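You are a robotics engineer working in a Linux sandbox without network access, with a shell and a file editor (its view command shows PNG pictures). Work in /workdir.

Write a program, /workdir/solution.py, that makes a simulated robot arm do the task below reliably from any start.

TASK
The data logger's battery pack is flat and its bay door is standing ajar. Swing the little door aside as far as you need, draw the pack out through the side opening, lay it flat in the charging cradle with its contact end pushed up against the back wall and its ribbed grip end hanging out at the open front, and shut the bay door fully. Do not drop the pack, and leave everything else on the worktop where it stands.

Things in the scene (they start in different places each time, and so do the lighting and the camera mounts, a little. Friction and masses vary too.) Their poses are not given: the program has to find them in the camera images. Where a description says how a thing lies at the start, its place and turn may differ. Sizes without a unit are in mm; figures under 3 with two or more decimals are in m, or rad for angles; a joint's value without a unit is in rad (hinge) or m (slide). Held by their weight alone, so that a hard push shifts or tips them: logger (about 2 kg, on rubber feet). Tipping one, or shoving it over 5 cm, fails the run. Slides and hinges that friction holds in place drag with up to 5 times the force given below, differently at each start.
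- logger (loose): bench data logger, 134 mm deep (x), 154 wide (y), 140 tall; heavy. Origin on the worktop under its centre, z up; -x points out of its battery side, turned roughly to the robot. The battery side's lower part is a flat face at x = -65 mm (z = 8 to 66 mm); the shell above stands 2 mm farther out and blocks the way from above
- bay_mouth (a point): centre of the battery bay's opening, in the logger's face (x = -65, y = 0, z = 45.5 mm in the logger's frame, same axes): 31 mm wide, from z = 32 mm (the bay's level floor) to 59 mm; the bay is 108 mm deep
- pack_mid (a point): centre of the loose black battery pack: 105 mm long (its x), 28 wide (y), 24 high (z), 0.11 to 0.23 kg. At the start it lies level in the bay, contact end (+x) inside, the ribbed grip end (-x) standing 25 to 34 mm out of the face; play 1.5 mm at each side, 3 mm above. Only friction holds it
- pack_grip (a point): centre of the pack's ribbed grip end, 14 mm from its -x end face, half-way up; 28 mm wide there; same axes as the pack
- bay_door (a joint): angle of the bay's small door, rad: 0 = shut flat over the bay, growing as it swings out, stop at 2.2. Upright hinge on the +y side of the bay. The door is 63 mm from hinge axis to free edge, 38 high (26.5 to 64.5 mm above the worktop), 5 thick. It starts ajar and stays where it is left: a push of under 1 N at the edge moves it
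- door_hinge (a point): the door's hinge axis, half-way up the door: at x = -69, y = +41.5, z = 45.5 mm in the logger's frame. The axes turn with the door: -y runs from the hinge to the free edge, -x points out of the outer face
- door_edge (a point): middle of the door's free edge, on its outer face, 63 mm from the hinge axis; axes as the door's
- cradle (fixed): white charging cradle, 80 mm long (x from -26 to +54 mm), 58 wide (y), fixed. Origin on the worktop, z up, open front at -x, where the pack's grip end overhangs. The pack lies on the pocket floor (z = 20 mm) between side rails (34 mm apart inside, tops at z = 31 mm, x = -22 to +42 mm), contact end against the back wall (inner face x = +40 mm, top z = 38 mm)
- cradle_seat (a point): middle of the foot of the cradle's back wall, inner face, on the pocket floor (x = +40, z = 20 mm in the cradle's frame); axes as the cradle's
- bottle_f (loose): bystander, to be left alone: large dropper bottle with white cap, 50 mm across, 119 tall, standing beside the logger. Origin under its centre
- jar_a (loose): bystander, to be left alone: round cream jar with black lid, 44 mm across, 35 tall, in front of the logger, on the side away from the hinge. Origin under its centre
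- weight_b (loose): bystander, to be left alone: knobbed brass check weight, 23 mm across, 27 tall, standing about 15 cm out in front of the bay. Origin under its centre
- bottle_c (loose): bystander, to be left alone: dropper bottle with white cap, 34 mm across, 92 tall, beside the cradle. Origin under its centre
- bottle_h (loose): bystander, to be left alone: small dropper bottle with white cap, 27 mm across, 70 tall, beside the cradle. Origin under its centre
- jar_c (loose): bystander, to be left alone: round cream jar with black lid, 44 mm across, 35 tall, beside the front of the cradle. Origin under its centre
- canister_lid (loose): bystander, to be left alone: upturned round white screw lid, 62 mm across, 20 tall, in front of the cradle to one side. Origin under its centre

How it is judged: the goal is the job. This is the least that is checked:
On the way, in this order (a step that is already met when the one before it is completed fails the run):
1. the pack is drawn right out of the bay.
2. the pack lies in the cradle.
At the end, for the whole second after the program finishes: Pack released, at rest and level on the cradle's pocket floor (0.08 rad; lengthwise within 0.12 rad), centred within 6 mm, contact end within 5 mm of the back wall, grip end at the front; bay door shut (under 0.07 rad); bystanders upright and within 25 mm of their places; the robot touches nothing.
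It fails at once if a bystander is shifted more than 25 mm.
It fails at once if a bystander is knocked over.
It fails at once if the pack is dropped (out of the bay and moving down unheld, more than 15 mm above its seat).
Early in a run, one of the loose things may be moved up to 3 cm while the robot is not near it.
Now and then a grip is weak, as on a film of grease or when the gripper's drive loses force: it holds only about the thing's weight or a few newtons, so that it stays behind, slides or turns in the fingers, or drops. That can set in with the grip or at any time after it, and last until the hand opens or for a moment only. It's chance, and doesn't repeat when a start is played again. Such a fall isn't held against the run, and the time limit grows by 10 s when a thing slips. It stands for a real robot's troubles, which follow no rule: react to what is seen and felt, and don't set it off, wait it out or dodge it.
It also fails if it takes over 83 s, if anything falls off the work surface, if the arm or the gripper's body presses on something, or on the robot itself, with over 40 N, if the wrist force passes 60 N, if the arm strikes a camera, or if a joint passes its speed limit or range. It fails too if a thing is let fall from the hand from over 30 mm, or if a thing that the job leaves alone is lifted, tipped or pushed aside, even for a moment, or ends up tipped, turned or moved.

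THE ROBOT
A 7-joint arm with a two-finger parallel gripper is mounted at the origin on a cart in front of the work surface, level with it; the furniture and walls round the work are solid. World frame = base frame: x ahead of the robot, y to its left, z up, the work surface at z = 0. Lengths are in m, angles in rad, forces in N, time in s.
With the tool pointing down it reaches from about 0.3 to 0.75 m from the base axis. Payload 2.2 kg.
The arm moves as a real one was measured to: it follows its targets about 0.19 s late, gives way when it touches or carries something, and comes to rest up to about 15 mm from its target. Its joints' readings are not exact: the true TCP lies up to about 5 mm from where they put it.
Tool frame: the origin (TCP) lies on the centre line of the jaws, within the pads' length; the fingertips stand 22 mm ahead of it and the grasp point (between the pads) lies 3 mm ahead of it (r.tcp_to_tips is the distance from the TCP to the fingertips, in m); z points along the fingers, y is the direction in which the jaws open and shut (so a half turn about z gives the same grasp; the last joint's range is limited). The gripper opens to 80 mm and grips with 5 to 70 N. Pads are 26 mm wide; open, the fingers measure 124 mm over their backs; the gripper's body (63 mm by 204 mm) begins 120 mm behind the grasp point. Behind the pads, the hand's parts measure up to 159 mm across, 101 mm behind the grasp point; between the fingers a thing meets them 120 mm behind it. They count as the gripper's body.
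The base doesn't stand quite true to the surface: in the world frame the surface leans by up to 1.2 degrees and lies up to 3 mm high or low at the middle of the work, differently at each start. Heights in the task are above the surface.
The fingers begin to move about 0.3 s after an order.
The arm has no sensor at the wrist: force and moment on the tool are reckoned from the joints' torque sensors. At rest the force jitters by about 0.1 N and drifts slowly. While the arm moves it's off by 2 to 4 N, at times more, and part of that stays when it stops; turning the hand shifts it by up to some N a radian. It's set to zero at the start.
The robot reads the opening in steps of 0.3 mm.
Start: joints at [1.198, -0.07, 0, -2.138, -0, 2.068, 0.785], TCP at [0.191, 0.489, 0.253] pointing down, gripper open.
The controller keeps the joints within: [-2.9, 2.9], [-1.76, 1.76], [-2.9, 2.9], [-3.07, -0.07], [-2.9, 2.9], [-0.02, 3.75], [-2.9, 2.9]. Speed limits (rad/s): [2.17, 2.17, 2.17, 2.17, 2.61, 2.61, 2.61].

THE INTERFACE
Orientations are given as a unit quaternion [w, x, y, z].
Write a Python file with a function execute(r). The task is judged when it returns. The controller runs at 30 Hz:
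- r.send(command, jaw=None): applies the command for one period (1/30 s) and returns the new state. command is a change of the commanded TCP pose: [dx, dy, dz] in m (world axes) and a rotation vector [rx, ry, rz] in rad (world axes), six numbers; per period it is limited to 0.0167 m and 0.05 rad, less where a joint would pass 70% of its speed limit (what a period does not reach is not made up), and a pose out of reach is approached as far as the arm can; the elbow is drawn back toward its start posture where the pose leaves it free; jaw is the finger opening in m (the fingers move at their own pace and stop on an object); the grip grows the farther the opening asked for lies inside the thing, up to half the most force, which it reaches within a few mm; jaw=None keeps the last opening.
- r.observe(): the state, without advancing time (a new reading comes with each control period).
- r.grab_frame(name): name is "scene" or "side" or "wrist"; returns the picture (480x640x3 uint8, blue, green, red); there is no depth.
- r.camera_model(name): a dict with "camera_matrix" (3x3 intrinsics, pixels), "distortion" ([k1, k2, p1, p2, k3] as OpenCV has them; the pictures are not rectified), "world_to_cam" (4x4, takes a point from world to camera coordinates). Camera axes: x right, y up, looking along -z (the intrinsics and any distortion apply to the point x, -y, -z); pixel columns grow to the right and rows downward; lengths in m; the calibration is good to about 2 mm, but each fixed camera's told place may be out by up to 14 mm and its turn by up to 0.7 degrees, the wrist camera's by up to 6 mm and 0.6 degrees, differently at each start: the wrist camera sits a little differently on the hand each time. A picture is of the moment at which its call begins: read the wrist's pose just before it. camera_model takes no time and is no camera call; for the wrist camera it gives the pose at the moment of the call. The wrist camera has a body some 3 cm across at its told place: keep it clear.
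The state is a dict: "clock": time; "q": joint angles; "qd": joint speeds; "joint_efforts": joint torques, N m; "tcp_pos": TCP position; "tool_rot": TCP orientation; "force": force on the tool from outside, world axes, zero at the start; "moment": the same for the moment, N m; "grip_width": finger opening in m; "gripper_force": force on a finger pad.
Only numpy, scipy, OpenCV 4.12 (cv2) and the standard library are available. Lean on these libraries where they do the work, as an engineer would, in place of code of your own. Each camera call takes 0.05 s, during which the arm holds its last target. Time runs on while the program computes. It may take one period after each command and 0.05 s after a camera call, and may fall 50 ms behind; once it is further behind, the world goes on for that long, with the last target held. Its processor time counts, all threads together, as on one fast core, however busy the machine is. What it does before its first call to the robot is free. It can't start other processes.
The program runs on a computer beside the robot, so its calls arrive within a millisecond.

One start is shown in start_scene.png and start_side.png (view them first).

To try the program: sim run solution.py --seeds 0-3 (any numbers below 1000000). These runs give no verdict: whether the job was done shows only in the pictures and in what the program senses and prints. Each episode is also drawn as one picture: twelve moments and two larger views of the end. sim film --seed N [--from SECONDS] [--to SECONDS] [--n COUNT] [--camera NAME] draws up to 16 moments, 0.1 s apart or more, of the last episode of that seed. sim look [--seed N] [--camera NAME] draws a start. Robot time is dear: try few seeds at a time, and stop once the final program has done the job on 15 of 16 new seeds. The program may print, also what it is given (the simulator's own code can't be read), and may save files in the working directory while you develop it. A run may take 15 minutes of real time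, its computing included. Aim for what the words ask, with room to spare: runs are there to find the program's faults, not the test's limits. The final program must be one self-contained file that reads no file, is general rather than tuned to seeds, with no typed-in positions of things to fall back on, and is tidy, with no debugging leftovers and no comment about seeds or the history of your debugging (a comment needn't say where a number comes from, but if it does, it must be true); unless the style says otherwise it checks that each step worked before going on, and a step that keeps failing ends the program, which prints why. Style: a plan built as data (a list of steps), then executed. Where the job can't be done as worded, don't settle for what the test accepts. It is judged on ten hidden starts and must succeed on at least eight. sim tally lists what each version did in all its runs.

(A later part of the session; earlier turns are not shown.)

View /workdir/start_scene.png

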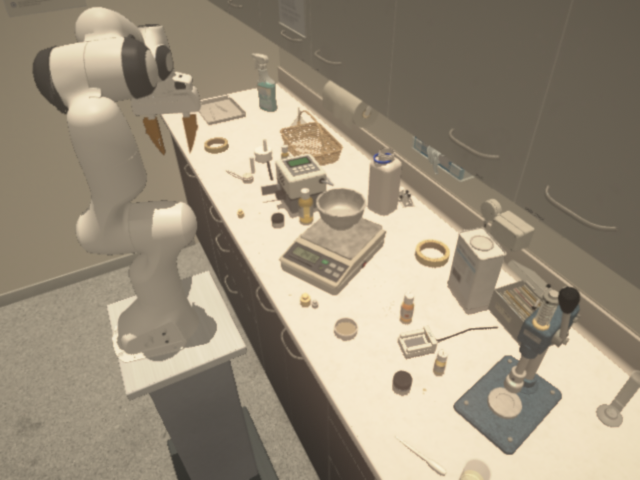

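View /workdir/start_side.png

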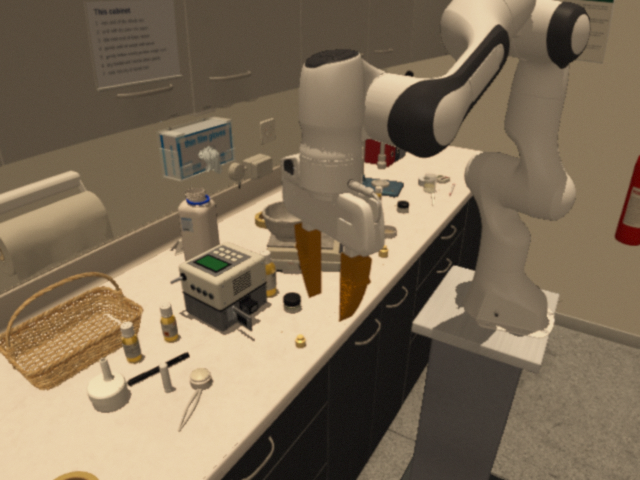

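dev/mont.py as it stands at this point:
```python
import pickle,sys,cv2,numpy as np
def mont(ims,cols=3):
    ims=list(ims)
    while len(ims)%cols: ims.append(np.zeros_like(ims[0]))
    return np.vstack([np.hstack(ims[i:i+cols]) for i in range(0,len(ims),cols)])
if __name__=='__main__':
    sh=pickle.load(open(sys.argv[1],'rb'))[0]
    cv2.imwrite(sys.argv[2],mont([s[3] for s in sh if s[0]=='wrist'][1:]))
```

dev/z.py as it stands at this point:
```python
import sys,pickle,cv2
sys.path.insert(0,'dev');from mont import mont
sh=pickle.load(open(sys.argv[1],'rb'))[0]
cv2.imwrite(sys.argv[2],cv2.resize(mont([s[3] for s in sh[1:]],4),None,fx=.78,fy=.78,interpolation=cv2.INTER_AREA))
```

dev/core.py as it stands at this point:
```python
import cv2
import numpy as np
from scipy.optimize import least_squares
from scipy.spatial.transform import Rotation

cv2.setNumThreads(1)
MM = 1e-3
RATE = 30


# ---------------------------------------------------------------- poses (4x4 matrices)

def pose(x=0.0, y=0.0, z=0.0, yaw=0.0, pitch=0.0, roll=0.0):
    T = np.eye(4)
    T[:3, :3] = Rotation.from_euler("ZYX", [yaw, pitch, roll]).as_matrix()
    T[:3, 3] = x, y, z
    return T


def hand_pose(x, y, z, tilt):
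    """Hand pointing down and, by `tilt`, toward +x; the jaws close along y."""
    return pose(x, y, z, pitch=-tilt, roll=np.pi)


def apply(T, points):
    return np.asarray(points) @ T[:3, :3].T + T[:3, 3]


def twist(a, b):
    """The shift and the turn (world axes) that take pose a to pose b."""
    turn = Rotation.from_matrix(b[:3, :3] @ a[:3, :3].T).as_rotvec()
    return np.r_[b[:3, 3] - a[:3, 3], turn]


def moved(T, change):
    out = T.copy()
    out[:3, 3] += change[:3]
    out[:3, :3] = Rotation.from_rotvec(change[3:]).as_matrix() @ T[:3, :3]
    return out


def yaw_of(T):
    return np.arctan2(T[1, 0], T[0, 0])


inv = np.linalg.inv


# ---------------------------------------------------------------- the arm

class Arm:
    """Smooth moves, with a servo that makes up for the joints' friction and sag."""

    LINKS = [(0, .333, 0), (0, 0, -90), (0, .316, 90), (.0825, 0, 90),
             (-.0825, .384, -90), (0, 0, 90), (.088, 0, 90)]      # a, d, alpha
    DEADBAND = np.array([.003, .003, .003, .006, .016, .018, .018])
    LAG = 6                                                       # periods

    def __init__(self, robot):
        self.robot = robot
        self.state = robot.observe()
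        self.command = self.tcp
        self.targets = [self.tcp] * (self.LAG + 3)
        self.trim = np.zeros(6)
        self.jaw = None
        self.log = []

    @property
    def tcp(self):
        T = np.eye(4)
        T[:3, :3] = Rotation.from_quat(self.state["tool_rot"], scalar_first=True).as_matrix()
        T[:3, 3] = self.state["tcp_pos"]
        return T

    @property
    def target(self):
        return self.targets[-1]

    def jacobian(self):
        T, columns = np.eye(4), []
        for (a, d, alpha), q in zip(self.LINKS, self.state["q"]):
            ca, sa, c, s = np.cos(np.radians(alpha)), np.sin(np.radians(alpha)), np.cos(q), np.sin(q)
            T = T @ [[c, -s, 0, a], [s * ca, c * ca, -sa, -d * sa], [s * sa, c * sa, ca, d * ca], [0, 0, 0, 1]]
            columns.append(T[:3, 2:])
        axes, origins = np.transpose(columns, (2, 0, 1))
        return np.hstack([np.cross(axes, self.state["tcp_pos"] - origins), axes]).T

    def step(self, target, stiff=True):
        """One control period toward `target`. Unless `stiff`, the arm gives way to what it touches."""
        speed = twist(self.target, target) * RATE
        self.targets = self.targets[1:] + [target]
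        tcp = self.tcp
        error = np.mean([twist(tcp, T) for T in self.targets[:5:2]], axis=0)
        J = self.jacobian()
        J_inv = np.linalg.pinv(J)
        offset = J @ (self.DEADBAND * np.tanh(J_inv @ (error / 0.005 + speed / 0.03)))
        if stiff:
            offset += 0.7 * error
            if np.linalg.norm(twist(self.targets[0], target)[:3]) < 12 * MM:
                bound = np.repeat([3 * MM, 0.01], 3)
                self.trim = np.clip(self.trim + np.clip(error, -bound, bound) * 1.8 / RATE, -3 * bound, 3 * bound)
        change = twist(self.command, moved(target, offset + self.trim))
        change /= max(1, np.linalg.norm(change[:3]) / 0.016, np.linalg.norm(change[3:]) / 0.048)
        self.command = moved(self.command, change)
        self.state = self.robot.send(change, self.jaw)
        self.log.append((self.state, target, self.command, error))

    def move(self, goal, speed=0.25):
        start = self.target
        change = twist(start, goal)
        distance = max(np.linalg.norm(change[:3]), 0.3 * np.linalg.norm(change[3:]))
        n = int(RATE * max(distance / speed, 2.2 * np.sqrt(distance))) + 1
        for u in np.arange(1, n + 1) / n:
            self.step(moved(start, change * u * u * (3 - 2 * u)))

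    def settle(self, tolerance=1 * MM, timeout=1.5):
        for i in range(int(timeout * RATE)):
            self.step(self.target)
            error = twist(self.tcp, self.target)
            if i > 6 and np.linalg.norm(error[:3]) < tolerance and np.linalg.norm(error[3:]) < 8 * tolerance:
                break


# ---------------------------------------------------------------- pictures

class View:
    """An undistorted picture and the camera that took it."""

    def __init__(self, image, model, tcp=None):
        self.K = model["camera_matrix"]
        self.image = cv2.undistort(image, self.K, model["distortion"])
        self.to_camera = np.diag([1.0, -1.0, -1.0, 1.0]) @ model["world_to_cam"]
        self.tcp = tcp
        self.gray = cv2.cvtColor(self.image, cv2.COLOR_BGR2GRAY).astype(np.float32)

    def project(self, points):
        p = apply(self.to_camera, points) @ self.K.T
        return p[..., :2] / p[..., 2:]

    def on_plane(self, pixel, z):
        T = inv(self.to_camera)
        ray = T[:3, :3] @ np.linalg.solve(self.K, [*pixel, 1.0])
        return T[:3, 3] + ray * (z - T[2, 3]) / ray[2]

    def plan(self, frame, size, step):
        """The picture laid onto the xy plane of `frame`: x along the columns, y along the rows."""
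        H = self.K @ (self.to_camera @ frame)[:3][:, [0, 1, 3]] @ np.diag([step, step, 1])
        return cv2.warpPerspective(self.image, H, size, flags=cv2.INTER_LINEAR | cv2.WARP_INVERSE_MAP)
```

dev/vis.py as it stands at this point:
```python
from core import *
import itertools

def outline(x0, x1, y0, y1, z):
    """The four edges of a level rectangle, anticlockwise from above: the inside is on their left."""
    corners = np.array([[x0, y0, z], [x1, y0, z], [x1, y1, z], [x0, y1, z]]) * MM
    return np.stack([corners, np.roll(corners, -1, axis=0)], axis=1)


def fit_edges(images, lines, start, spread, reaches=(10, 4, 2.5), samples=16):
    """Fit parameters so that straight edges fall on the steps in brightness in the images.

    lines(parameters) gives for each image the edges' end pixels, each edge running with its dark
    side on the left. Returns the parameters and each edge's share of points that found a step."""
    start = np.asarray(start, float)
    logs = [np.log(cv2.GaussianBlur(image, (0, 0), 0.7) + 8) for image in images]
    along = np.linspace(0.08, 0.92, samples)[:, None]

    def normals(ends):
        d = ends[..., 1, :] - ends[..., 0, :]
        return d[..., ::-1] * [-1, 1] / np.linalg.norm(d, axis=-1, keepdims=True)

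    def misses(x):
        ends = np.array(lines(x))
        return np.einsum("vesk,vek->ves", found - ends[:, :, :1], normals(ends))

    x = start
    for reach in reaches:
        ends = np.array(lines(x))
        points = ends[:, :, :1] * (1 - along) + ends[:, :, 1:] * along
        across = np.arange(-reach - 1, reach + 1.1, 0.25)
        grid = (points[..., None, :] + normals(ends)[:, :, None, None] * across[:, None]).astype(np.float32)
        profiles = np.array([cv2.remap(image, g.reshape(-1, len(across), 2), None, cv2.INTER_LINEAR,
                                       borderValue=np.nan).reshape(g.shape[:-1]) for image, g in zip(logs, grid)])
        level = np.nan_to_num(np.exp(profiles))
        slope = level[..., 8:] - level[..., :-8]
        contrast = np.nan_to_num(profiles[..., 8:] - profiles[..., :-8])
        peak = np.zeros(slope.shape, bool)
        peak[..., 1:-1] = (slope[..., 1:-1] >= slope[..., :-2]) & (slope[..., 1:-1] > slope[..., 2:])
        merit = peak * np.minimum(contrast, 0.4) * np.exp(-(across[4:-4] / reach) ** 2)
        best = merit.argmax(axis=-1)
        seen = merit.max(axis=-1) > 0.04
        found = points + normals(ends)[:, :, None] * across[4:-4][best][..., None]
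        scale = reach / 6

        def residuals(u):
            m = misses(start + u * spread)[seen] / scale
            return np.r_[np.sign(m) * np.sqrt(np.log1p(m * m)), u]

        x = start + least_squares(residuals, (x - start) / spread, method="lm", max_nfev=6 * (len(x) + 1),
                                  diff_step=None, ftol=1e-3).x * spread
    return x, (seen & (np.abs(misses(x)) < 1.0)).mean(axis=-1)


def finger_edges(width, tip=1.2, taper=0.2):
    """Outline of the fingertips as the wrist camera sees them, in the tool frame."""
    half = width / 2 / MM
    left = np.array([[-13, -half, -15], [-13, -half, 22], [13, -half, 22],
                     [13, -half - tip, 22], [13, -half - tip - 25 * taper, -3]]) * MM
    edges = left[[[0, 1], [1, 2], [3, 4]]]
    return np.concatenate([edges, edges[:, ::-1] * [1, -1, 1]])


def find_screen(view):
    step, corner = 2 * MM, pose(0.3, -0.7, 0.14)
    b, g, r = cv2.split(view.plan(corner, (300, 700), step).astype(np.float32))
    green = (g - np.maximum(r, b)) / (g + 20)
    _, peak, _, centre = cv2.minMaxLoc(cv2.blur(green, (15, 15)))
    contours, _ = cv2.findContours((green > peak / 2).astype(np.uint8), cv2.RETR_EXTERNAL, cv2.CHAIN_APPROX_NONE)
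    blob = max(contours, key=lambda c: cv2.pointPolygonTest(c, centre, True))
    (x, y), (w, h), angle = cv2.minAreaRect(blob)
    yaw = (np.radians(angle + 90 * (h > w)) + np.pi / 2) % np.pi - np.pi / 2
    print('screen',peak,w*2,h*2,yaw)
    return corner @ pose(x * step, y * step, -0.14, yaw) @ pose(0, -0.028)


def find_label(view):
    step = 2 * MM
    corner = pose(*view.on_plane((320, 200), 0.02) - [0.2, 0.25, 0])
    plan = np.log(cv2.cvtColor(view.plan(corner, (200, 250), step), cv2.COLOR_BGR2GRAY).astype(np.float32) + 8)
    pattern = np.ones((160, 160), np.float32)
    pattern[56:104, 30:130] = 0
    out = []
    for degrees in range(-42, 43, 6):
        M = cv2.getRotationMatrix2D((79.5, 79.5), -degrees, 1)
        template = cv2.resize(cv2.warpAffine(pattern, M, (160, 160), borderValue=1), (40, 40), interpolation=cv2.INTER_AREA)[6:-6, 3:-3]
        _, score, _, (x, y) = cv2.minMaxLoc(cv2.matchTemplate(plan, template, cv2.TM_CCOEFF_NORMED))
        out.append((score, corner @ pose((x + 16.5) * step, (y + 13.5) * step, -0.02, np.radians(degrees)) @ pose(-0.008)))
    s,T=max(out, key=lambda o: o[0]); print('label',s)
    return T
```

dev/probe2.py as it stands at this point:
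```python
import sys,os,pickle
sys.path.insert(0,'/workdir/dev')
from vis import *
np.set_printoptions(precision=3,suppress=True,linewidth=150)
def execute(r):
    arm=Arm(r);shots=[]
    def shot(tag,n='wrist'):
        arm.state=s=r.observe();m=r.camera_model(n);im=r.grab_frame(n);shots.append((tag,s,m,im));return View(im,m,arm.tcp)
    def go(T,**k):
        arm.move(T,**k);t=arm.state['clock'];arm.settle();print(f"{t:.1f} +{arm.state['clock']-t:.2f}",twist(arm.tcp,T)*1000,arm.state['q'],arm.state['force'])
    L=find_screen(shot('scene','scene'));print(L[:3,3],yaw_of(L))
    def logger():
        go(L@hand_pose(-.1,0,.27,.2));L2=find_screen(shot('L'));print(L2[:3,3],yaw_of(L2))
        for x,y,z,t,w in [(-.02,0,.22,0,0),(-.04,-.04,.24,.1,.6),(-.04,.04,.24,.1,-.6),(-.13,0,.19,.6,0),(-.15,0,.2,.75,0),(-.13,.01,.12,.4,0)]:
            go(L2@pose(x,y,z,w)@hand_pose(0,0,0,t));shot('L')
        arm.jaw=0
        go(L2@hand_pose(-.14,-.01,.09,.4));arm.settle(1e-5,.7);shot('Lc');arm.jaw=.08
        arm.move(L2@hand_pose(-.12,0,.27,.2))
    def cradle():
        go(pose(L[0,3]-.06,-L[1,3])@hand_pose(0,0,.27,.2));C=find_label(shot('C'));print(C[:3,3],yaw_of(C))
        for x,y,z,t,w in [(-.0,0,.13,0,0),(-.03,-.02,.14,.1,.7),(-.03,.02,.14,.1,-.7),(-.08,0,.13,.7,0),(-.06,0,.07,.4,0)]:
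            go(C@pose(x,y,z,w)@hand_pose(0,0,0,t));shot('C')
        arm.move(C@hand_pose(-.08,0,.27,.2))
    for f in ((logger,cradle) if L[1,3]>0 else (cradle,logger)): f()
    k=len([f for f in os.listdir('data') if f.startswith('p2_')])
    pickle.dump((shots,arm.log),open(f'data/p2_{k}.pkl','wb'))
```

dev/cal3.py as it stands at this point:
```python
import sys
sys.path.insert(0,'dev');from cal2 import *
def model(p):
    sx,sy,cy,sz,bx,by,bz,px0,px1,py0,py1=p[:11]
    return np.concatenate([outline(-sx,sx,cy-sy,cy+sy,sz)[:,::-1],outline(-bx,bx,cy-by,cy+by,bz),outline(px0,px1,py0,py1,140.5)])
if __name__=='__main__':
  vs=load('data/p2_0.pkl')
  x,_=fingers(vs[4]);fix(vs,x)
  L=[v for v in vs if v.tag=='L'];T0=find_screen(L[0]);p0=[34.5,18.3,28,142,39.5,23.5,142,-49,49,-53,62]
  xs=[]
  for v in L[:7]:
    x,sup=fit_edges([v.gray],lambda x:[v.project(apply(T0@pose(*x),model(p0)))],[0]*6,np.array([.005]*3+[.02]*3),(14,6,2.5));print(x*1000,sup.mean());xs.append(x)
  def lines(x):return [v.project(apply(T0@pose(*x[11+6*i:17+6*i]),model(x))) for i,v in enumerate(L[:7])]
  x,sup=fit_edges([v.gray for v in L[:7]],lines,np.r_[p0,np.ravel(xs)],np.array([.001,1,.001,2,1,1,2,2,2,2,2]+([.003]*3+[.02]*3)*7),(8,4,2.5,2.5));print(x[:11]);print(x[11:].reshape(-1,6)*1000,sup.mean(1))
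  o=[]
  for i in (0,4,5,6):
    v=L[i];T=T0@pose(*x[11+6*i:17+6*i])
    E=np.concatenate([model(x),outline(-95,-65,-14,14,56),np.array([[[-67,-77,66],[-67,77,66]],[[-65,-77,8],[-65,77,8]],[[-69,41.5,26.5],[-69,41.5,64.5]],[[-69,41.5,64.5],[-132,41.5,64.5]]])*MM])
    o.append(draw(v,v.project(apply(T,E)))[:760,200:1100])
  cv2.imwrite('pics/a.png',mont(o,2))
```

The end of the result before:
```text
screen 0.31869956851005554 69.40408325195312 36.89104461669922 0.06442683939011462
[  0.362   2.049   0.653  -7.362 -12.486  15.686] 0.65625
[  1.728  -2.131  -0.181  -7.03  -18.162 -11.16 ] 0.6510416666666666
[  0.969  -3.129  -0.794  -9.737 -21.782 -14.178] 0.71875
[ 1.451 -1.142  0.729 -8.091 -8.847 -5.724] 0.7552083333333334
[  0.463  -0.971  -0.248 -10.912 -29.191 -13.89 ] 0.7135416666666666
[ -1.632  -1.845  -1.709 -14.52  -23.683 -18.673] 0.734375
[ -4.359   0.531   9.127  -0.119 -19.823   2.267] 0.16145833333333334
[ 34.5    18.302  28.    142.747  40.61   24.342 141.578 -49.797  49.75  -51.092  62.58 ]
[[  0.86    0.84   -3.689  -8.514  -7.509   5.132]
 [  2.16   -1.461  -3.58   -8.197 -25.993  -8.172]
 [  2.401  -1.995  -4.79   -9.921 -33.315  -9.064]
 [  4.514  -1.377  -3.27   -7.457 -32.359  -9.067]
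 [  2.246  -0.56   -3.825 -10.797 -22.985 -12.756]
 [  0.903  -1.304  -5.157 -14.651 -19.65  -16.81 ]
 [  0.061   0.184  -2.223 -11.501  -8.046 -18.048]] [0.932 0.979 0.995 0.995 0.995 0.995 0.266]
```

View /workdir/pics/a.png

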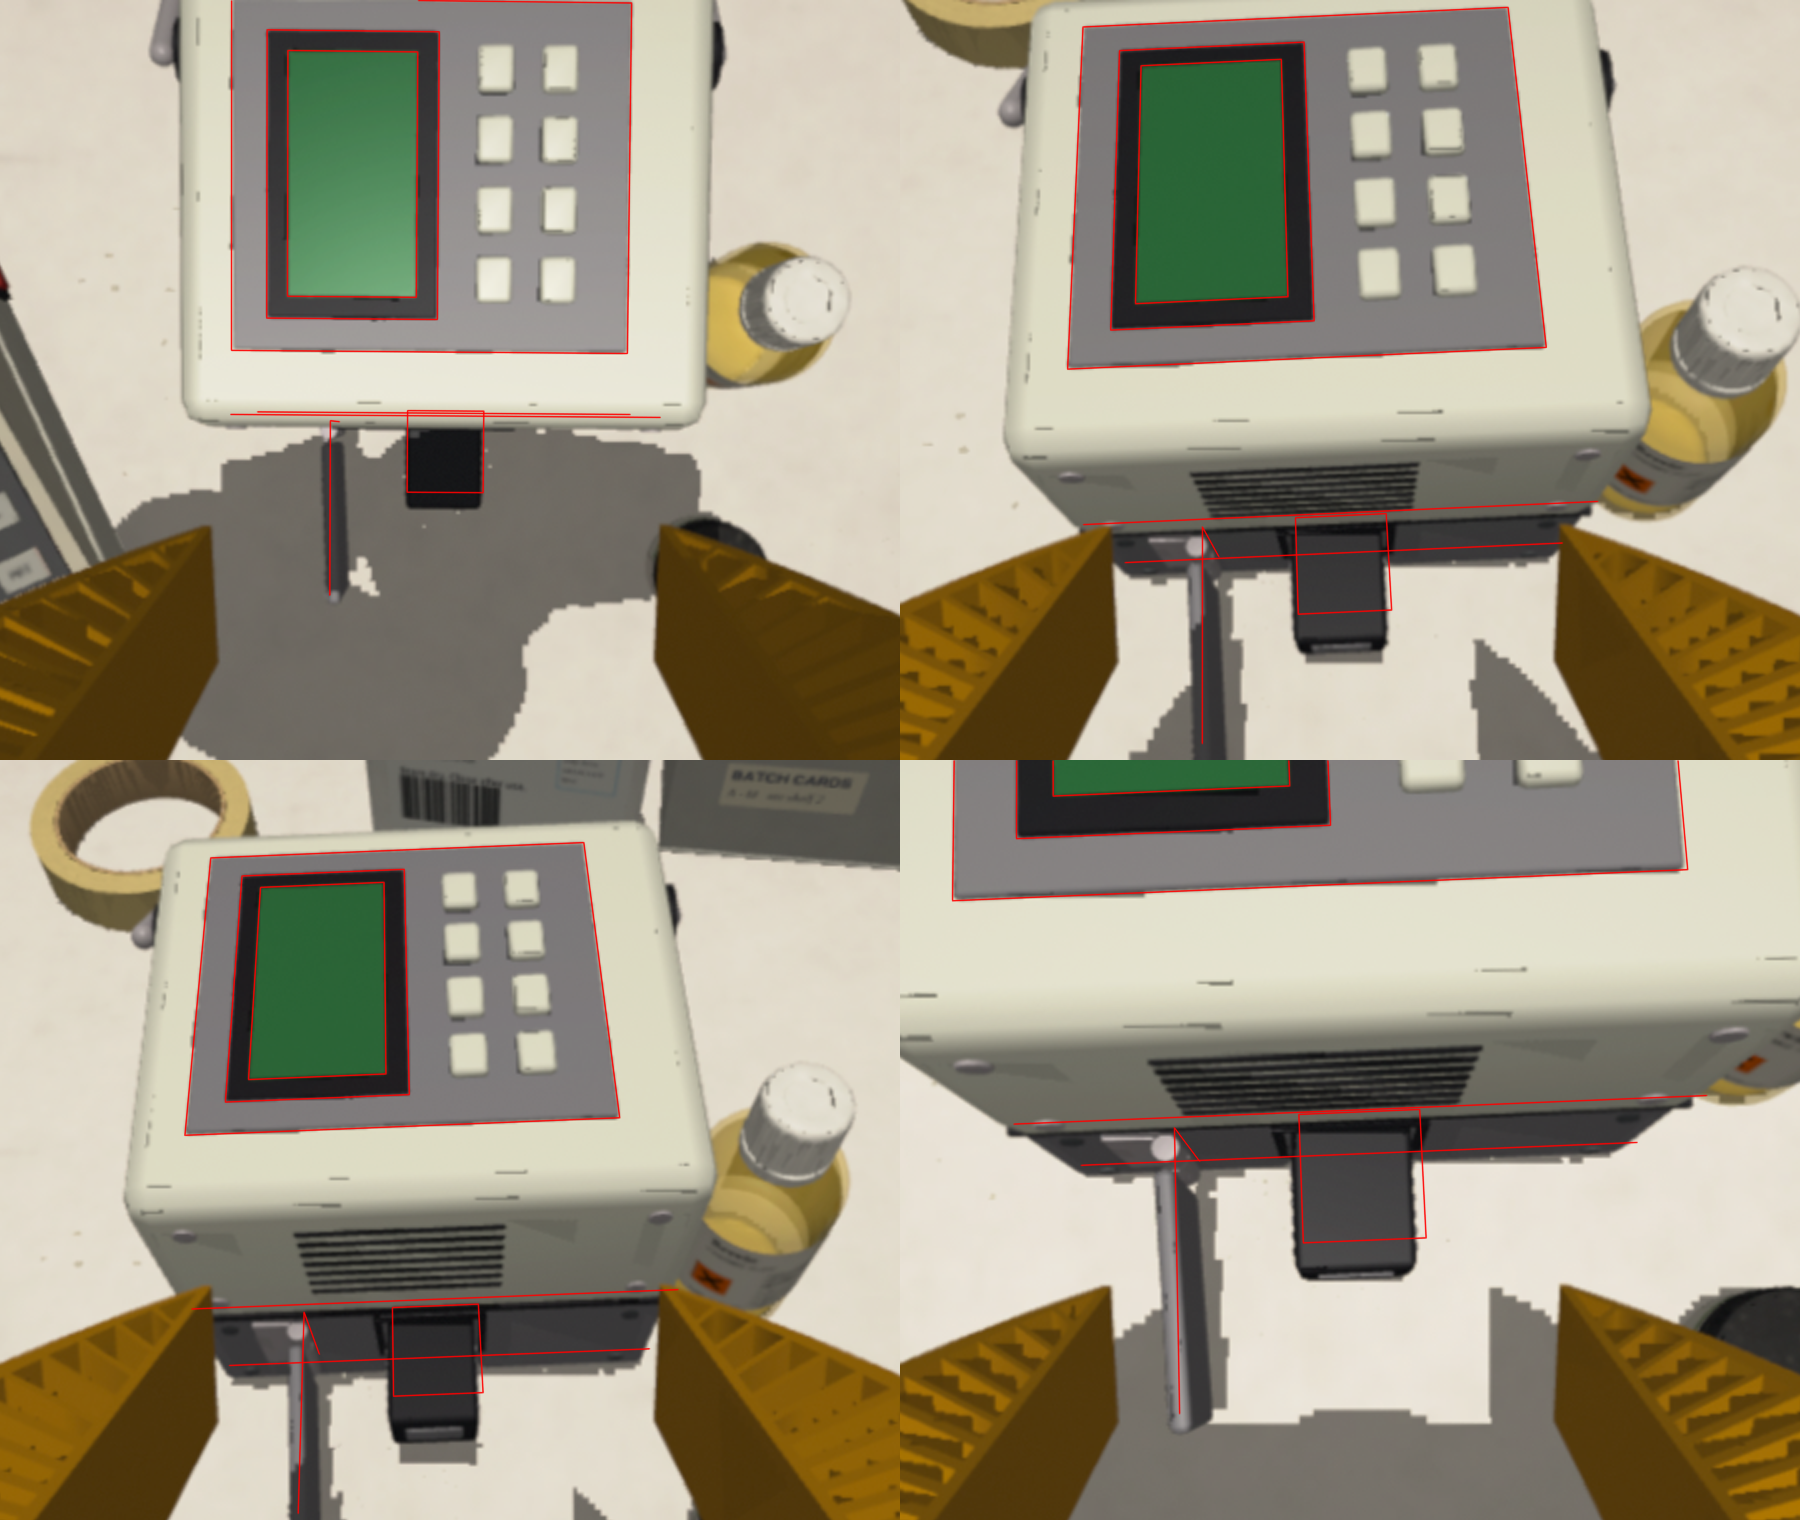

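```bash
cd /workdir; cat > dev/cal4.py <<'E'
import sys
sys.path.insert(0,'dev');from cal3 import *
vs=load('data/p2_0.pkl')
x,_=fingers(vs[4]);fix(vs,x)
L=[v for v in vs if v.tag=='L']+[vs[-1]];T0=find_screen(L[0]);p0=[34.5,18.3,28,142.7,40.6,24.3,141.6,-49.8,49.8,-51.1,62.6]
# per-view corner points from free fits, then one bundle through the robot's poses
obs=[];E0=model(p0)
for i,v in enumerate(L[:6]):
    x,sup=fit_edges([v.gray],lambda x:[v.project(apply(T0@pose(*x),E0))],[.002,-.001,-.004,-.01,-.02,-.01],np.array([.005]*3+[.02]*3),(14,6,2.5,2.5));obs.append(v.project(apply(T0@pose(*x),E0[:,0])))
hp={4:(496,547),5:(495,571),6:(464,387),7:(345,321)};hp={k:np.array(p)/2-.25 for k,p in hp.items()}
for free in (0,1):
  def res(x):
    r=[];T=T0@pose(*x[:6]);s=x[6]
    for i,v in enumerate(L):
        Ti=v.tcp@pose(*x[7:13])@inv(v.tcp)@T@pose(*x[19+6*i:25+6*i])
        pr=lambda P:(v.project(apply(Ti,P))-v.K[:2,2])*(1+x[13])+v.K[:2,2]+x[14:16]
        if i<6: r.append((pr((E0[:,0]-[0,0,.14])*(1+s)+[0,0,.14])-obs[i]).ravel()/.4)
        if i in hp: r.append((pr(x[16:19]*MM)-hp[i])/.5)
    r+=[x[7:10]/.001,x[10:13]/.005,x[13:16]/np.array([.01,4,4])/(free+1e-4),x[19:]/np.tile([.0006]*3+[.002]*3,8)]
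    return np.concatenate(r)
  x0=np.zeros(19+48);x0[16:19]=-69,41.5,66
  o=least_squares(res,x0,x_scale='jac');x=o.x;print(o.cost,'pose',x[:6]*1000,'scale',x[6],'he',x[7:13]*1000,'K',x[13:16],'hinge',x[16:19]);print(x[19:].reshape(-1,6)*1000)
E
python3 dev/cal4.py
```

```text
screen 0.31869956851005554 69.40408325195312 36.89104461669922 0.06442683939011462
19.723580105474166 pose [  2.799  -1.264  -4.106 -21.693 -24.119  -2.251] scale -0.002870525738763577 he [ -0.201  -1.119  -1.047 -13.135  -2.147  -3.385] K [0. 0. 0.] hinge [-74.568  43.89   63.245]
[[ 0.671 -0.345  0.198 -0.269  1.573  1.343]
 [-0.309 -0.489  0.097  0.378 -0.842  0.566]
 [-0.256 -0.473 -0.749 -0.908 -0.87   0.438]
 [ 0.22  -0.448  0.424  1.194 -0.386  0.459]
 [ 0.034  0.186  0.412  1.361 -0.484 -1.112]
 [-0.899  0.267 -0.797 -0.416  0.288 -0.982]
 [ 0.552  0.589  0.212 -0.757  0.563 -0.311]
 [-0.013  0.712  0.203 -0.583  0.158 -0.401]]
18.807494409599943 pose [  2.816  -1.215  -4.517 -21.491 -23.102  -2.974] scale -0.00617134566097187 he [  0.06   -1.35   -0.837 -12.713  -0.063  -2.223] K [0.005 1.04  1.717] hinge [-74.268  43.77   63.666]
[[ 0.622 -0.301  0.107 -0.28   1.619  1.204]
 [-0.247 -0.481  0.116  0.35  -0.86   0.566]
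 [-0.315 -0.424 -0.776 -0.905 -0.947  0.291]
 [ 0.305 -0.511  0.426  1.183 -0.233  0.577]
 [ 0.114  0.2    0.47   1.279 -0.411 -1.054]
 [-0.75   0.297 -0.669 -0.487  0.373 -0.878]
 [ 0.452  0.591  0.193 -0.708  0.479 -0.324]
 [-0.182  0.63   0.132 -0.431 -0.02  -0.381]]
```

```bash
cd /workdir; cat > solution.py <<'E'
"""Move the data logger's battery pack to its charging cradle and shut the bay door."""

from collections import Counter, namedtuple

import cv2
import numpy as np
from numpy.linalg import inv, norm
from scipy.optimize import least_squares
from scipy.spatial.transform import Rotation

cv2.setNumThreads(1)
MM = 1e-3
RATE = 30


class Failure(Exception):
    """A step did not do what it should have."""


def require(condition, why):
    if not condition:
        raise Failure(why)


# ------------------------------------------------------------------ poses, as 4x4 matrices

def pose(x=0.0, y=0.0, z=0.0, yaw=0.0, pitch=0.0, roll=0.0):
    T = np.eye(4)
    T[:3, :3] = Rotation.from_euler("ZYX", [yaw, pitch, roll]).as_matrix()
    T[:3, 3] = x, y, z
    return T


def shift(x=0.0, y=0.0, z=0.0):
    """A translation given in mm."""
    return pose(x * MM, y * MM, z * MM)


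def apply(T, points):
    return np.asarray(points) @ T[:3, :3].T + T[:3, 3]


def twist(a, b):
    """The shift and the turn (world axes) that take pose a to pose b."""
    return np.r_[b[:3, 3] - a[:3, 3], Rotation.from_matrix(b[:3, :3] @ a[:3, :3].T).as_rotvec()]


def moved(T, change):
    out = T.copy()
    out[:3, 3] += change[:3]
    out[:3, :3] = Rotation.from_rotvec(change[3:]).as_matrix() @ T[:3, :3]
    return out


def coordinates(T):
    """x, y, z, yaw, pitch, roll: the inverse of pose()."""
    return np.r_[T[:3, 3], Rotation.from_matrix(T[:3, :3]).as_euler("ZYX")]


def outline(x0, x1, y0, y1, z):
    """Edges of a level rectangle (mm) that is darker than its surroundings."""
    corners = np.array([[x0, y0, z], [x1, y0, z], [x1, y1, z], [x0, y1, z]]) * MM
    return np.stack([corners, np.roll(corners, -1, axis=0)], axis=1)


# ------------------------------------------------------------------ shapes of things, in their own frames

SCREEN_CENTRE = shift(5, 26, 142)
LOGGER_TOP = np.concatenate([outline(-29.5, 39.5, 7.7, 44.3, 142.7)[:, ::-1],     # lit screen
                             outline(-35.6, 45.6, 1.7, 50.3, 141.6),              # its black bezel
                             outline(-44.8, 54.8, -53.1, 60.6, 140.5)])           # grey panel
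FACE_X = -65
HINGE = shift(-69, 41.5, 45.5)
DOOR_SIZE = np.array([5, 58, 38]) * MM
PACK_SIZE = np.array([105, 28, 24]) * MM
LABEL_CENTRE = shift(8, 0, 20)
LABEL = outline(-17, 33, -12, 12, 20.3)             # grey label on the cradle's floor
SEATED = shift(40 - 52.5, 0, 20 + 12)               # the pack's centre in the cradle

TILT = 0.3                                          # keeps the hand clear of the logger's shell and the wall cabinets
HAND = pose(pitch=-TILT, roll=np.pi)                # pointing down and a little toward +x, jaws along y
NOSE = np.array([13, 0, 22]) * MM                   # the fingertips' leading corner, in the tool frame
CARRY_HEIGHT = 0.19
OPEN, AROUND_PACK, SHUT = 0.08, 0.04, 0.0


def hand(x, y, z):
    """The hand's working posture with the TCP at a point (mm)."""
    return shift(x, y, z) @ HAND


def nose(x, y, z):
    """The hand's working posture with the fingertips' leading corner at a point (mm)."""
    return hand(x, y, z) @ pose(*-NOSE)


def door_pose(angle):
    """The door leaf's centre in the logger's frame."""
    return HINGE @ pose(yaw=-angle) @ shift(0, -34)


def finger_edges(width):
    """Outline of the fingertips as the wrist camera sees them, in the tool frame."""
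    left = np.array([[-13, 0, -10], [-13, 0, 22], [13, 0, 22], [13, -1.6, 22], [13, -13, 2]]) * MM
    edges = left[[[0, 1], [1, 2], [3, 4]]] - [0, width / 2, 0]
    return np.concatenate([edges, edges[:, ::-1] * [1, -1, 1]])


# ------------------------------------------------------------------ the arm

class Arm:
    """Smooth moves, with a servo that makes up for the joints' friction and sag."""

    LINKS = [(0, .333, 0), (0, 0, -90), (0, .316, 90), (.0825, 0, 90),
             (-.0825, .384, -90), (0, 0, 90), (.088, 0, 90)]            # a, d, alpha (degrees)
    DEADBAND = np.array([.004, .006, .004, .005, .014, .015, .016])     # rad lost to friction
    JOINT_SPEED = 1.2

    def __init__(self, robot):
        self.robot = robot
        self.state = robot.observe()
        self.command = self.tcp
        self.targets = [self.tcp] * 8
        self.trim = np.zeros(6)
        self.jaw = OPEN
        self.guard = None                       # called after each period; may raise Failure

    @property
    def tcp(self):
        T = np.eye(4)
        T[:3, :3] = Rotation.from_quat(self.state["tool_rot"], scalar_first=True).as_matrix()
        T[:3, 3] = self.state["tcp_pos"]
        return T

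    @property
    def target(self):
        return self.targets[-1]

    def jacobian(self):
        T, joints = np.eye(4), []
        for (a, d, alpha), q in zip(self.LINKS, self.state["q"]):
            ca, sa, c, s = np.cos(np.radians(alpha)), np.sin(np.radians(alpha)), np.cos(q), np.sin(q)
            T = T @ [[c, -s, 0, a], [s * ca, c * ca, -sa, -d * sa], [s * sa, c * sa, ca, d * ca], [0, 0, 0, 1]]
            joints.append(T[:3, 2:])
        axes, origins = np.transpose(joints, (2, 0, 1))
        return np.hstack([np.cross(axes, self.state["tcp_pos"] - origins), axes]).T

    def step(self, target, stiff=True):
        """One control period toward `target`. Unless `stiff`, the arm gives way to what it touches."""
        velocity = twist(self.target, target) * RATE
        self.targets = self.targets[1:] + [target]
        tcp = self.tcp
        error = np.mean([twist(tcp, T) for T in self.targets[:5:2]], axis=0)    # allowing for the lag
        J = self.jacobian()
        J_inv = np.linalg.pinv(J)
        offset = J @ (self.DEADBAND * np.tanh(J_inv @ (error / 0.007 + velocity / 0.03)))
        if stiff:
            offset += 0.7 * error
            slow = np.exp(-(norm(twist(self.targets[0], target)[:3]) / 0.01) ** 2)
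            bound = np.repeat([4 * MM, 0.02], 3)
            self.trim += slow * np.clip(error, -bound, bound) * 3.0 / RATE
        change = twist(self.command, moved(target, offset + self.trim))
        change /= max(1, norm(change[:3]) / 0.016, norm(change[3:]) / 0.048,
                      np.abs(J_inv @ change).max() * RATE / self.JOINT_SPEED)
        self.command = moved(self.command, change)
        self.state = self.robot.send(change, self.jaw)
        if self.guard:
            self.guard()

    def follow(self, path, seconds, stiff=True):
        """Run along path(0) ... path(1), starting and stopping gently."""
        n = int(seconds * RATE) + 1
        for u in np.arange(1, n + 1) / n:
            self.step(path(u * u * (3 - 2 * u)), stiff)

    def move(self, goal, speed=0.25, stiff=True):
        start = self.target
        change = twist(start, goal)
        distance = max(norm(change[:3]), 0.4 * norm(change[3:]))
        self.follow(lambda u: moved(start, u * change), max(distance / speed, 2.6 * distance ** 0.5), stiff)

    def travel(self, goal):
        """Up, across above everything on the worktop, and down."""
        height = max(CARRY_HEIGHT, min(goal[2, 3], self.target[2, 3]))
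        for T in (self.target, goal):
            if T[2, 3] < height - 5 * MM:
                self.move(pose(z=height - T[2, 3]) @ T, speed=0.3)
        self.move(goal, speed=0.3)

    def wait(self, seconds, stiff=True):
        for _ in range(round(seconds * RATE)):
            self.step(self.target, stiff)

    def settle(self, tolerance=1 * MM):
        self.wait(0.25)
        for _ in range(int(1.2 * RATE)):
            error = twist(self.tcp, self.target)
            if norm(error[:3]) < tolerance and norm(error[3:]) < 8 * tolerance:
                break
            self.step(self.target)

    def press(self, direction, distance, force):
        """Creep along `direction` until something pushes back with `force`; says whether it did."""
        start, unloaded = self.target, self.state["force"]
        for travel in np.arange(0, distance + 3 * MM, 0.015 / RATE):
            self.step(pose(*direction * min(travel, distance)) @ start, stiff=False)
            if (unloaded - self.state["force"]) @ direction > force:
                return True
        return False

    def set_jaw(self, opening):
        """Order an opening and wait until the fingers have stopped."""
        self.jaw = opening
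        self.wait(0.4, stiff=False)
        for _ in range(RATE):
            before = self.state["grip_width"]
            self.wait(0.1, stiff=False)
            if abs(self.state["grip_width"] - before) < 0.4 * MM:
                break


# ------------------------------------------------------------------ pictures

class View:
    """An undistorted picture and the camera that took it."""

    def __init__(self, image, model, correction=np.eye(4)):
        self.K = model["camera_matrix"]
        self.image = cv2.undistort(image, self.K, model["distortion"])
        self.gray = cv2.cvtColor(self.image, cv2.COLOR_BGR2GRAY)
        self.to_camera = np.diag([1.0, -1.0, -1.0, 1.0]) @ model["world_to_cam"] @ correction
        self.eye = inv(self.to_camera)[:3, 3]

    def project(self, points):
        p = apply(self.to_camera, points) @ self.K.T
        return p[..., :2] / p[..., 2:]

    def plan(self, frame, size, step):
        """The picture laid onto the xy plane of `frame`: x along the columns, y along the rows."""
        H = self.K @ (self.to_camera @ frame)[:3][:, [0, 1, 3]] @ np.diag([step, step, 1])
        return cv2.warpPerspective(self.image, H, size, flags=cv2.INTER_LINEAR | cv2.WARP_INVERSE_MAP,
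                                   borderMode=cv2.BORDER_REPLICATE)

    def box_outline(self, T, size, radius=2 * MM):
        """The edges, in the box's frame, that bound a box with rounded corners in this picture."""
        corners = (np.array(list(np.ndindex(2, 2, 2))) - 0.5) * (size - 2 * radius)
        hull = cv2.convexHull(self.project(apply(T, corners)).astype(np.float32),
                              clockwise=True, returnPoints=False).ravel()
        edges = corners[np.stack([hull, np.roll(hull, -1)], axis=1)]
        outward = np.cross(edges[:, 0] - apply(inv(T), self.eye), edges[:, 1] - edges[:, 0])
        return edges + (radius * outward / norm(outward, axis=1, keepdims=True))[:, None]


def normals(ends):
    d = ends[..., 1, :] - ends[..., 0, :]
    return d[..., ::-1] * [-1, 1] / norm(d, axis=-1, keepdims=True)


def profiles(image, ends, across, samples=16):
    """Points along the edges, and the image's values on a line across the edge at each."""
    along = np.linspace(0.08, 0.92, samples)[:, None]
    points = ends[:, :1] * (1 - along) + ends[:, 1:] * along
    grid = (points[:, :, None] + normals(ends)[:, None, None] * across[:, None]).astype(np.float32)
    values = cv2.remap(image, grid.reshape(-1, len(across), 2), None, cv2.INTER_LINEAR, borderValue=np.nan)
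    return points, values.reshape(grid.shape[:-1])


def smoothed(channel):
    return cv2.GaussianBlur(channel.astype(np.float32), (0, 0), 0.7) + 8


def fit_edges(channel, lines, spread, reaches=(10, 4, 2.5)):
    """Fit parameters, of about the size `spread`, so that straight edges fall on steps in brightness.

    lines(parameters) gives the edges' end pixels, each edge running with its dark side on the left.
    Returns the parameters and, for each edge, the share of its length that lies on a step."""
    image, spread = smoothed(channel), np.asarray(spread)
    u = np.zeros(len(spread))
    for reach in reaches:
        ends = lines(u * spread)
        across = np.arange(-reach - 1, reach + 1.1, 0.25)
        points, values = profiles(image, ends, across)
        slope = np.nan_to_num(values[..., 8:] - values[..., :-8])
        contrast = np.nan_to_num(np.log(values[..., 8:] / values[..., :-8]))
        peak = (slope >= np.roll(slope, 1, axis=-1)) & (slope > np.roll(slope, -1, axis=-1))
        merit = (peak * np.minimum(contrast, 0.4) * np.exp(-(across[4:-4] / reach) ** 2))[..., 1:-1]
        seen = merit.max(axis=-1) > 0.04
        found = points + normals(ends)[:, None] * across[5:-5][merit.argmax(axis=-1)][..., None]

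        def misses(u):
            ends = lines(u * spread)
            return np.einsum("esk,ek->es", found - ends[:, :1], normals(ends))

        def residuals(u):
            m = misses(u)[seen] * 6 / reach
            return np.r_[np.sign(m) * np.sqrt(np.log1p(m * m)), u]

        u = least_squares(residuals, u, method="lm", ftol=1e-3, max_nfev=6 * (len(u) + 1)).x
    return u * spread, (seen & (np.abs(misses(u)) < 1.2)).mean(axis=-1)


def fit_pose(view, T, edges, spread, reaches=(10, 4, 2.5)):
    """Refine a thing's pose; `spread` is for x, y, z (mm) and yaw, pitch, roll (mrad)."""
    x, support = fit_edges(view.gray, lambda x: view.project(apply(T @ pose(*x), edges)),
                           np.array(spread) * MM, reaches)
    return T @ pose(*x), support


def find_screen(view):
    """The logger's rough pose, from its green screen."""
    step, corner = 2 * MM, pose(0.3, -0.7, SCREEN_CENTRE[2, 3])
    b, g, r = cv2.split(view.plan(corner, (300, 700), step).astype(np.float32))
    green = (g - np.maximum(r, b)) / (g + 20)
    _, peak, _, centre = cv2.minMaxLoc(cv2.blur(green, (15, 15)))
    require(peak > 0.08, "no green screen in view")
    blobs, _ = cv2.findContours((green > peak / 2).astype(np.uint8), cv2.RETR_EXTERNAL, cv2.CHAIN_APPROX_NONE)
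    (x, y), (w, h), degrees = cv2.minAreaRect(max(blobs, key=lambda c: cv2.pointPolygonTest(c, centre, True)))
    yaw = (np.radians(degrees + 90 * (h > w)) + np.pi / 2) % np.pi - np.pi / 2
    return corner @ pose(x * step, y * step, 0, yaw) @ inv(SCREEN_CENTRE)


def match_bar(view, z, size, margin, yaws, count):
    """Best places, in the plane at height z before the camera, for a dark bar of `size` (mm) on a light ground."""
    step = 2.5
    corner = pose(view.eye[0] - 0.12, view.eye[1] - 0.3, z)
    plan = cv2.cvtColor(view.plan(corner, (180, 240), step * MM), cv2.COLOR_BGR2GRAY)
    plan = np.log(plan.astype(np.float32) + 8)
    scores = []
    for yaw in yaws:
        c, s = np.cos(yaw), np.sin(yaw)
        w, h = np.ceil((np.abs([[c, s], [s, c]]) @ size / 2 + margin) / step).astype(int)
        y, x = np.mgrid[-h:h + 1, -w:w + 1] * step
        outside = np.maximum(abs(c * x + s * y) - size[0] / 2, abs(c * y - s * x) - size[1] / 2)
        template = np.clip(outside / step + 0.5, 0, 1).astype(np.float32)
        score = cv2.matchTemplate(plan, template, cv2.TM_CCOEFF_NORMED)
        scores.append(np.pad(score, ((h, h), (w, w))))
    scores = np.array(scores)
    for _ in range(count):
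        k, row, column = np.unravel_index(scores.argmax(), scores.shape)
        yield corner @ shift(column * step, row * step) @ pose(yaw=yaws[k])
        scores[:, max(row - 5, 0):row + 6, max(column - 5, 0):column + 6] = 0


def find_label(view):
    """The cradle's rough pose, from the label on its floor; None if it is not in view."""
    for T in match_bar(view, LABEL_CENTRE[2, 3], (50, 24), 6, np.arange(-0.8, 0.81, 0.1), 6):
        T, support = fit_pose(view, T @ inv(LABEL_CENTRE), LABEL, (3, 3, 8, 60, 1, 1), (4, 2.5))
        if support.mean() > 0.7 and support.min() > 0.3:
            return T
    return None


def find_door(view, logger):
    """The door's angle: where its outline is best borne out."""
    image, angles, scores = np.log(smoothed(view.gray)), np.arange(-0.04, 2.25, 0.02), []
    for angle in angles:
        T = logger @ door_pose(angle)
        ends = view.project(apply(T, view.box_outline(T, DOOR_SIZE, 1 * MM)))
        _, values = profiles(image, ends, np.array([-2.5, 2.5]))
        step = np.nan_to_num(values[..., 1] - values[..., 0])
        strength = np.minimum(np.maximum(step, -0.5 * step), 0.5).mean(axis=1)
        scores.append(np.average(strength, weights=norm(ends[:, 1] - ends[:, 0], axis=1)))
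    print("door", angles[np.argmax(scores)], max(scores))
    return angles[np.argmax(scores)]


# ------------------------------------------------------------------ the job

class Job:
    """The steps of the job, and what has been found out so far."""

    def __init__(self, robot):
        self.robot = robot
        self.arm = Arm(robot)
        self.mount = np.eye(4)      # how the hand lies off from where the wrist camera's model puts it
        self.logger = self.cradle = self.pack = None    # world poses
        self.held = None            # the pack's pose in the tool frame
        self.door = None

    def look(self):
        self.arm.state = self.robot.observe()
        tcp, model = self.arm.tcp, self.robot.camera_model("wrist")
        return View(self.robot.grab_frame("wrist"), model, tcp @ self.mount @ inv(tcp))

    def look_from(self, viewpoint, tolerance=3 * MM):
        self.arm.move(viewpoint)
        self.arm.settle(tolerance)
        return self.look()

    def calibrate_camera(self):
        view, tcp, edges = self.look(), self.arm.tcp, finger_edges(self.arm.state["grip_width"])
        x, support = fit_edges(view.image[..., 0], lambda x: view.project(apply(tcp @ pose(*x), edges)),
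                               np.repeat([4 * MM, 0.006], 3), (25, 10, 4, 2.5))
        require(support.mean() > 0.7, "the fingertips are not clear in the wrist picture")
        self.mount = pose(*x)

    def spot_logger(self):
        self.logger = find_screen(View(self.robot.grab_frame("scene"), self.robot.camera_model("scene")))

    def find_cradle(self):
        x, y = self.logger[:2, 3]
        for dx, dy in ((0, 0), (-0.06, 0.12), (0.05, 0), (-0.06, -0.12)):
            rough = find_label(self.look_from(pose(x - 0.15 + dx, dy - y, 0.28) @ HAND, 6 * MM))
            if rough is not None:
                break
        require(rough is not None, "no cradle on the other half of the worktop")
        view = self.look_from(rough @ hand(-50, 0, 75), 2 * MM)
        self.cradle, support = fit_pose(view, rough, LABEL, (4, 4, 8, 30, 1, 1))
        print("cradle", coordinates(rough) * 1000, coordinates(self.cradle) * 1000, support)
        require(support.mean() > 0.6, "the cradle's label is not clear")

    def find_logger(self):
        for _ in range(3):
            self.arm.travel(self.logger @ hand(-90, 0, 240))
            self.arm.settle(3 * MM)
            view = self.look()
            self.logger, support = fit_pose(view, find_screen(view), LOGGER_TOP, (5, 5, 8, 30, 8, 8), (8, 4, 2.5))
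            print("logger", coordinates(self.logger) * 1000, support.mean())
            if support.mean() > 0.75:
                return
        raise Failure("the logger's panel is not clear")

    def bay_view(self):
        return self.look_from(self.logger @ hand(-135, 0, 115), 2 * MM)

    def open_door(self):
        arm = self.arm
        arm.jaw = AROUND_PACK
        self.door = find_door(self.bay_view(), self.logger)
        arm.jaw = SHUT
        arm.move(self.logger @ nose(-108, -24, 85))
        arm.settle(3 * MM)
        arm.move(self.logger @ nose(-108, -24, 52))
        arm.move(self.logger @ nose(-108, 42, 52), speed=0.06)
        arm.wait(0.2)
        arm.move(self.logger @ nose(-108, 10, 75))
        arm.jaw = AROUND_PACK
        self.door = find_door(self.bay_view(), self.logger)
        require(self.door > 1.6, f"the door is open only {self.door:.2f} rad")

    def grip_pack(self):
        arm = self.arm
        view = self.look()
        stub = np.array([24, 28, 24]) * MM
        T = self.logger @ shift(FACE_X - 29.5 + 12, 0, 44)
        edges = view.box_outline(T, stub)
        edges = edges[edges[:, :, 0].min(axis=1) < 0]
        T, support = fit_pose(view, T, edges, (4, 2, 0.3, 3, 1, 1), (14, 5, 2.5))
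        self.pack = T @ shift(52.5 - 12)
        local = coordinates(inv(self.logger) @ self.pack) / MM
        print("pack", local, support)
        arm.move(self.logger @ nose(FACE_X - 10, local[1], 70))
        arm.settle(1.5 * MM)
        arm.move(self.logger @ nose(FACE_X - 5, local[1], 37), speed=0.06)
        arm.settle()
        self.look()
        arm.set_jaw(SHUT)
        self.held = inv(arm.tcp) @ self.pack
        self.look()
        print("grip", arm.state["grip_width"], arm.state["gripper_force"], coordinates(self.held) * 1000)

    def draw_out(self):
        arm = self.arm
        inside = apply(inv(self.logger) @ self.pack, [52.5 * MM, 0, 0])[0] / MM - FACE_X
        arm.move(self.logger @ shift(-inside - 16, 0, 1.5) @ inv(self.logger) @ arm.target, speed=0.05, stiff=False)
        arm.wait(0.2)
        self.look()

    def measure_held(self):
        view = self.look()
        T = self.arm.tcp @ self.held
        edges = view.box_outline(T, PACK_SIZE)
        edges = edges[edges[:, :, 0].max(axis=1) > 0]
        edges[..., 0] = np.maximum(edges[..., 0], -15 * MM)
        T2, support = fit_pose(view, T, edges, (3, 1, 2, 10, 30, 3))
        print("held", coordinates(inv(T) @ T2) * 1000, support)
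        self.held = inv(self.arm.tcp) @ T2

    def lay_pack(self):
        arm = self.arm
        arm.travel(self.cradle @ shift(-8, 0, 30) @ SEATED @ inv(self.held))
        arm.settle(2 * MM)
        self.measure_held()
        arm.move(self.cradle @ shift(-6, 0, 15) @ SEATED @ inv(self.held))
        arm.settle()
        self.look()
        arm.move(self.cradle @ shift(-6, 0, 4) @ SEATED @ inv(self.held))
        arm.settle()
        a = arm.press(-self.cradle[:3, 2], 12 * MM, 3)
        print("down", a, coordinates(inv(self.cradle @ SEATED) @ arm.tcp @ self.held) * 1000)
        arm.wait(0.2, stiff=False)
        a = arm.press(self.cradle[:3, 0], 18 * MM, 7)
        print("fwd", a, coordinates(inv(self.cradle @ SEATED) @ arm.tcp @ self.held) * 1000)
        self.look()
        arm.set_jaw(0.05)
        arm.move(pose(z=0.03) @ arm.target)
        arm.jaw = OPEN
        view = self.look_from(self.cradle @ hand(-70, 0, 110))
        T = self.cradle @ SEATED
        T2, support = fit_pose(view, T, view.box_outline(T, PACK_SIZE), (4, 3, 2, 30, 5, 3))
        print("seated", coordinates(inv(T) @ T2) * 1000, support)

    def shut_door(self):
        arm = self.arm
        self.door = find_door(self.bay_view(), self.logger)
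        arm.jaw = SHUT

        def behind(angle):
            clear = 3 + 12 * np.sin(min(angle, np.pi / 2))
            x, y, _ = apply(HINGE @ pose(yaw=-angle), [-clear * MM, -48 * MM, 0]) / MM
            return self.logger @ nose(x, y, 50)

        start = self.door + 0.25
        arm.move(pose(z=0.035) @ behind(start))
        arm.settle(3 * MM)
        arm.move(behind(start))
        arm.follow(lambda u: behind(start + u * (0.12 - start)), 2.0)
        arm.settle(2 * MM)
        a = arm.press(self.logger[:3, 0], 16 * MM, 4)
        print("shut", a, apply(inv(self.logger) @ arm.tcp, NOSE) * 1000)
        self.look()
        arm.move(self.logger @ nose(-95, -5, 60))
        self.door = find_door(self.bay_view(), self.logger)
        self.door = find_door(self.look_from(self.logger @ hand(-170, 0, 100)), self.logger)


def execute(r):
    job = Job(r)
    for step in (job.calibrate_camera, job.spot_logger, job.find_cradle, job.find_logger, job.open_door,
                 job.grip_pack, job.draw_out, job.lay_pack, job.find_logger, job.shut_door):
        print(f"{job.arm.state['clock']:.1f}", step.__name__)
        step()
E
cat > dev/tail.py <<'E'

# ---- development recorder
import os as _os, pickle as _pk, time as _time, traceback as _tb
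np.set_printoptions(precision=2,suppress=True,linewidth=170)
_execute=execute; _log=[]; _shots=[]; _jobs=[]
_step=Arm.step
def _s(self,target,stiff=True):
    try: _step(self,target,stiff)
    finally: _log.append((self.state,target,self.command,twist(self.tcp,self.targets[2])))
Arm.step=_s
_init=Job.__init__
def _i(self,r): _jobs.append(self); _init(self,r)
Job.__init__=_i
class _R:
    def __init__(s,r): s.r=r
    def __getattr__(s,k): return getattr(s.r,k)
    def grab_frame(s,n):
        st,m=s.r.observe(),s.r.camera_model(n);im=s.r.grab_frame(n)
        _shots.append((n,st,m,im,{k:v for k,v in vars(_jobs[-1]).items() if k not in('robot','arm')}));return im
def execute(r):
    name=f'data/r_{_time.time():.3f}.pkl';print(name)
    try: _execute(_R(r))
    except Exception: print(_tb.format_exc()[-600:])
    finally: _pk.dump((_shots,_log),open(name,'wb'))
E
cat > dev/go.sh <<'E'
#!/bin/bash
# go.sh SEEDS [extra dev file]
cd /workdir; cat solution.py dev/tail.py $2 > dev/_run.py; sim run dev/_run.py --seeds $1
E
chmod +x dev/go.sh
cat > dev/lib.py <<'E'
import sys,pickle,glob
sys.path.insert(0,'/workdir');sys.path.insert(0,'/workdir/dev')
from solution import *
from mont import mont
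np.set_printoptions(precision=2,suppress=True,linewidth=190)
def tcp(s):
    T=np.eye(4);T[:3,:3]=Rotation.from_quat(s['tool_rot'],scalar_first=True).as_matrix();T[:3,3]=s['tcp_pos'];return T
def runs(): return sorted(glob.glob('/workdir/data/r_*.pkl'))
def load(f):
    if isinstance(f,int): f=runs()[f]
    out=[];sh,log=pickle.load(open(f,'rb'))
    for n,s,m,im,j in sh:
        T=tcp(s);v=View(im,m,T@j['mount']@inv(T) if n=='wrist' else np.eye(4));v.tcp=T;v.s=s;v.j=j;v.n=n;out.append(v)
    return out,log
def draw(im,ends,col=(0,0,255),k=1):
    for a,b in ends:
        if np.abs([a,b]).max()<5000: cv2.line(im,tuple((((a+.5)*k-.5)*16).astype(int)),tuple((((b+.5)*k-.5)*16).astype(int)),col,1,cv2.LINE_AA,4)
    return im
def overlay(v,j,k=1):
    im=cv2.resize(v.image,None,fx=k,fy=k,interpolation=cv2.INTER_CUBIC)
    near=lambda T:T is not None and norm(T[:2,3]-v.tcp[:2,3])<.3
    if near(j['logger']):
        L=j['logger'];draw(im,v.project(apply(L,np.concatenate([LOGGER_TOP,np.array([[[-67,-77,66],[-67,77,66]],[[-65,-75,8],[-65,75,8]]])*MM]))),k=k)
        if j['door'] is not None: T=L@door_pose(j['door']);draw(im,v.project(apply(T,v.box_outline(T,DOOR_SIZE,MM))),(255,0,255),k)
    if near(j['cradle']): draw(im,v.project(apply(j['cradle'],np.concatenate([LABEL,outline(40,54,-29,29,38),outline(-22,40,-17,17,31)]))),k=k)
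    T=v.tcp@j['held'] if j['held'] is not None else j['pack']
    if near(T): draw(im,v.project(apply(T,v.box_outline(T,PACK_SIZE))),(0,255,0),k)
    cv2.putText(im,f"{v.s['clock']:.1f}",(5,25),0,.8,(255,0,0),2);return im
if __name__=='__main__':
    vs,_=load(int(sys.argv[1]));idx=eval(sys.argv[2]) if len(sys.argv)>2 else range(2,len(vs))
    ims=[overlay(vs[i],vs[min(i+1,len(vs)-1)].j) for i in idx if i<len(vs)];c=3 if len(ims)<=9 else 4 if len(ims)<=20 else 5
    m=mont(ims,c);cv2.imwrite('pics/a.png',cv2.resize(m,None,fx=3/c,fy=3/c,interpolation=cv2.INTER_AREA))
E
cat > dev/z.py <<'E'
from lib import *
import time
for f,i in(('p1_0',8),('p1_1',3),('p1_0',11),('p2_0',1),('p2_0',2)):
    n,s,m,im=pickle.load(open(f'data/{f}.pkl','rb'))[0][i];t=time.time();v=View(im,m);T=find_label(v);print(n,None if T is None else coordinates(T)*1000,time.time()-t)
T=pose(*v.eye-[-.03,0,.2]);E=v.box_outline(T,PACK_SIZE);print(E*1000,v.project(apply(T,E)))
E
python3 dev/z.py
```

```text
wrist [ 553.92 -275.17    1.98  136.24   -0.      0.  ] 0.038387298583984375
wrist [575.29 349.73   4.25 -46.56   0.01   0.  ] 0.02702617645263672
wrist [ 554.01 -273.51    2.87  141.4    -0.      0.01] 0.023540973663330078
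C None 0.03050851821899414
C None 0.05786705017089844
[[[ 50.5   14.    10.13]
  [-50.5   14.    10.13]]

 [[-52.49  12.    10.21]
  [-52.49 -12.    10.21]]

 [[-50.5  -14.    10.13]
  [ 50.5  -14.    10.13]]

 [[ 52.34 -12.    10.78]
  [ 52.34  12.    10.78]]] [[[ 251.22 -143.18]
  [ 288.71  173.7 ]]

 [[ 294.86  178.64]
  [ 361.31  171.72]]

 [[ 366.36  165.59]
  [ 339.15 -153.55]]

 [[ 332.32 -160.46]
  [ 256.46 -151.49]]]
```

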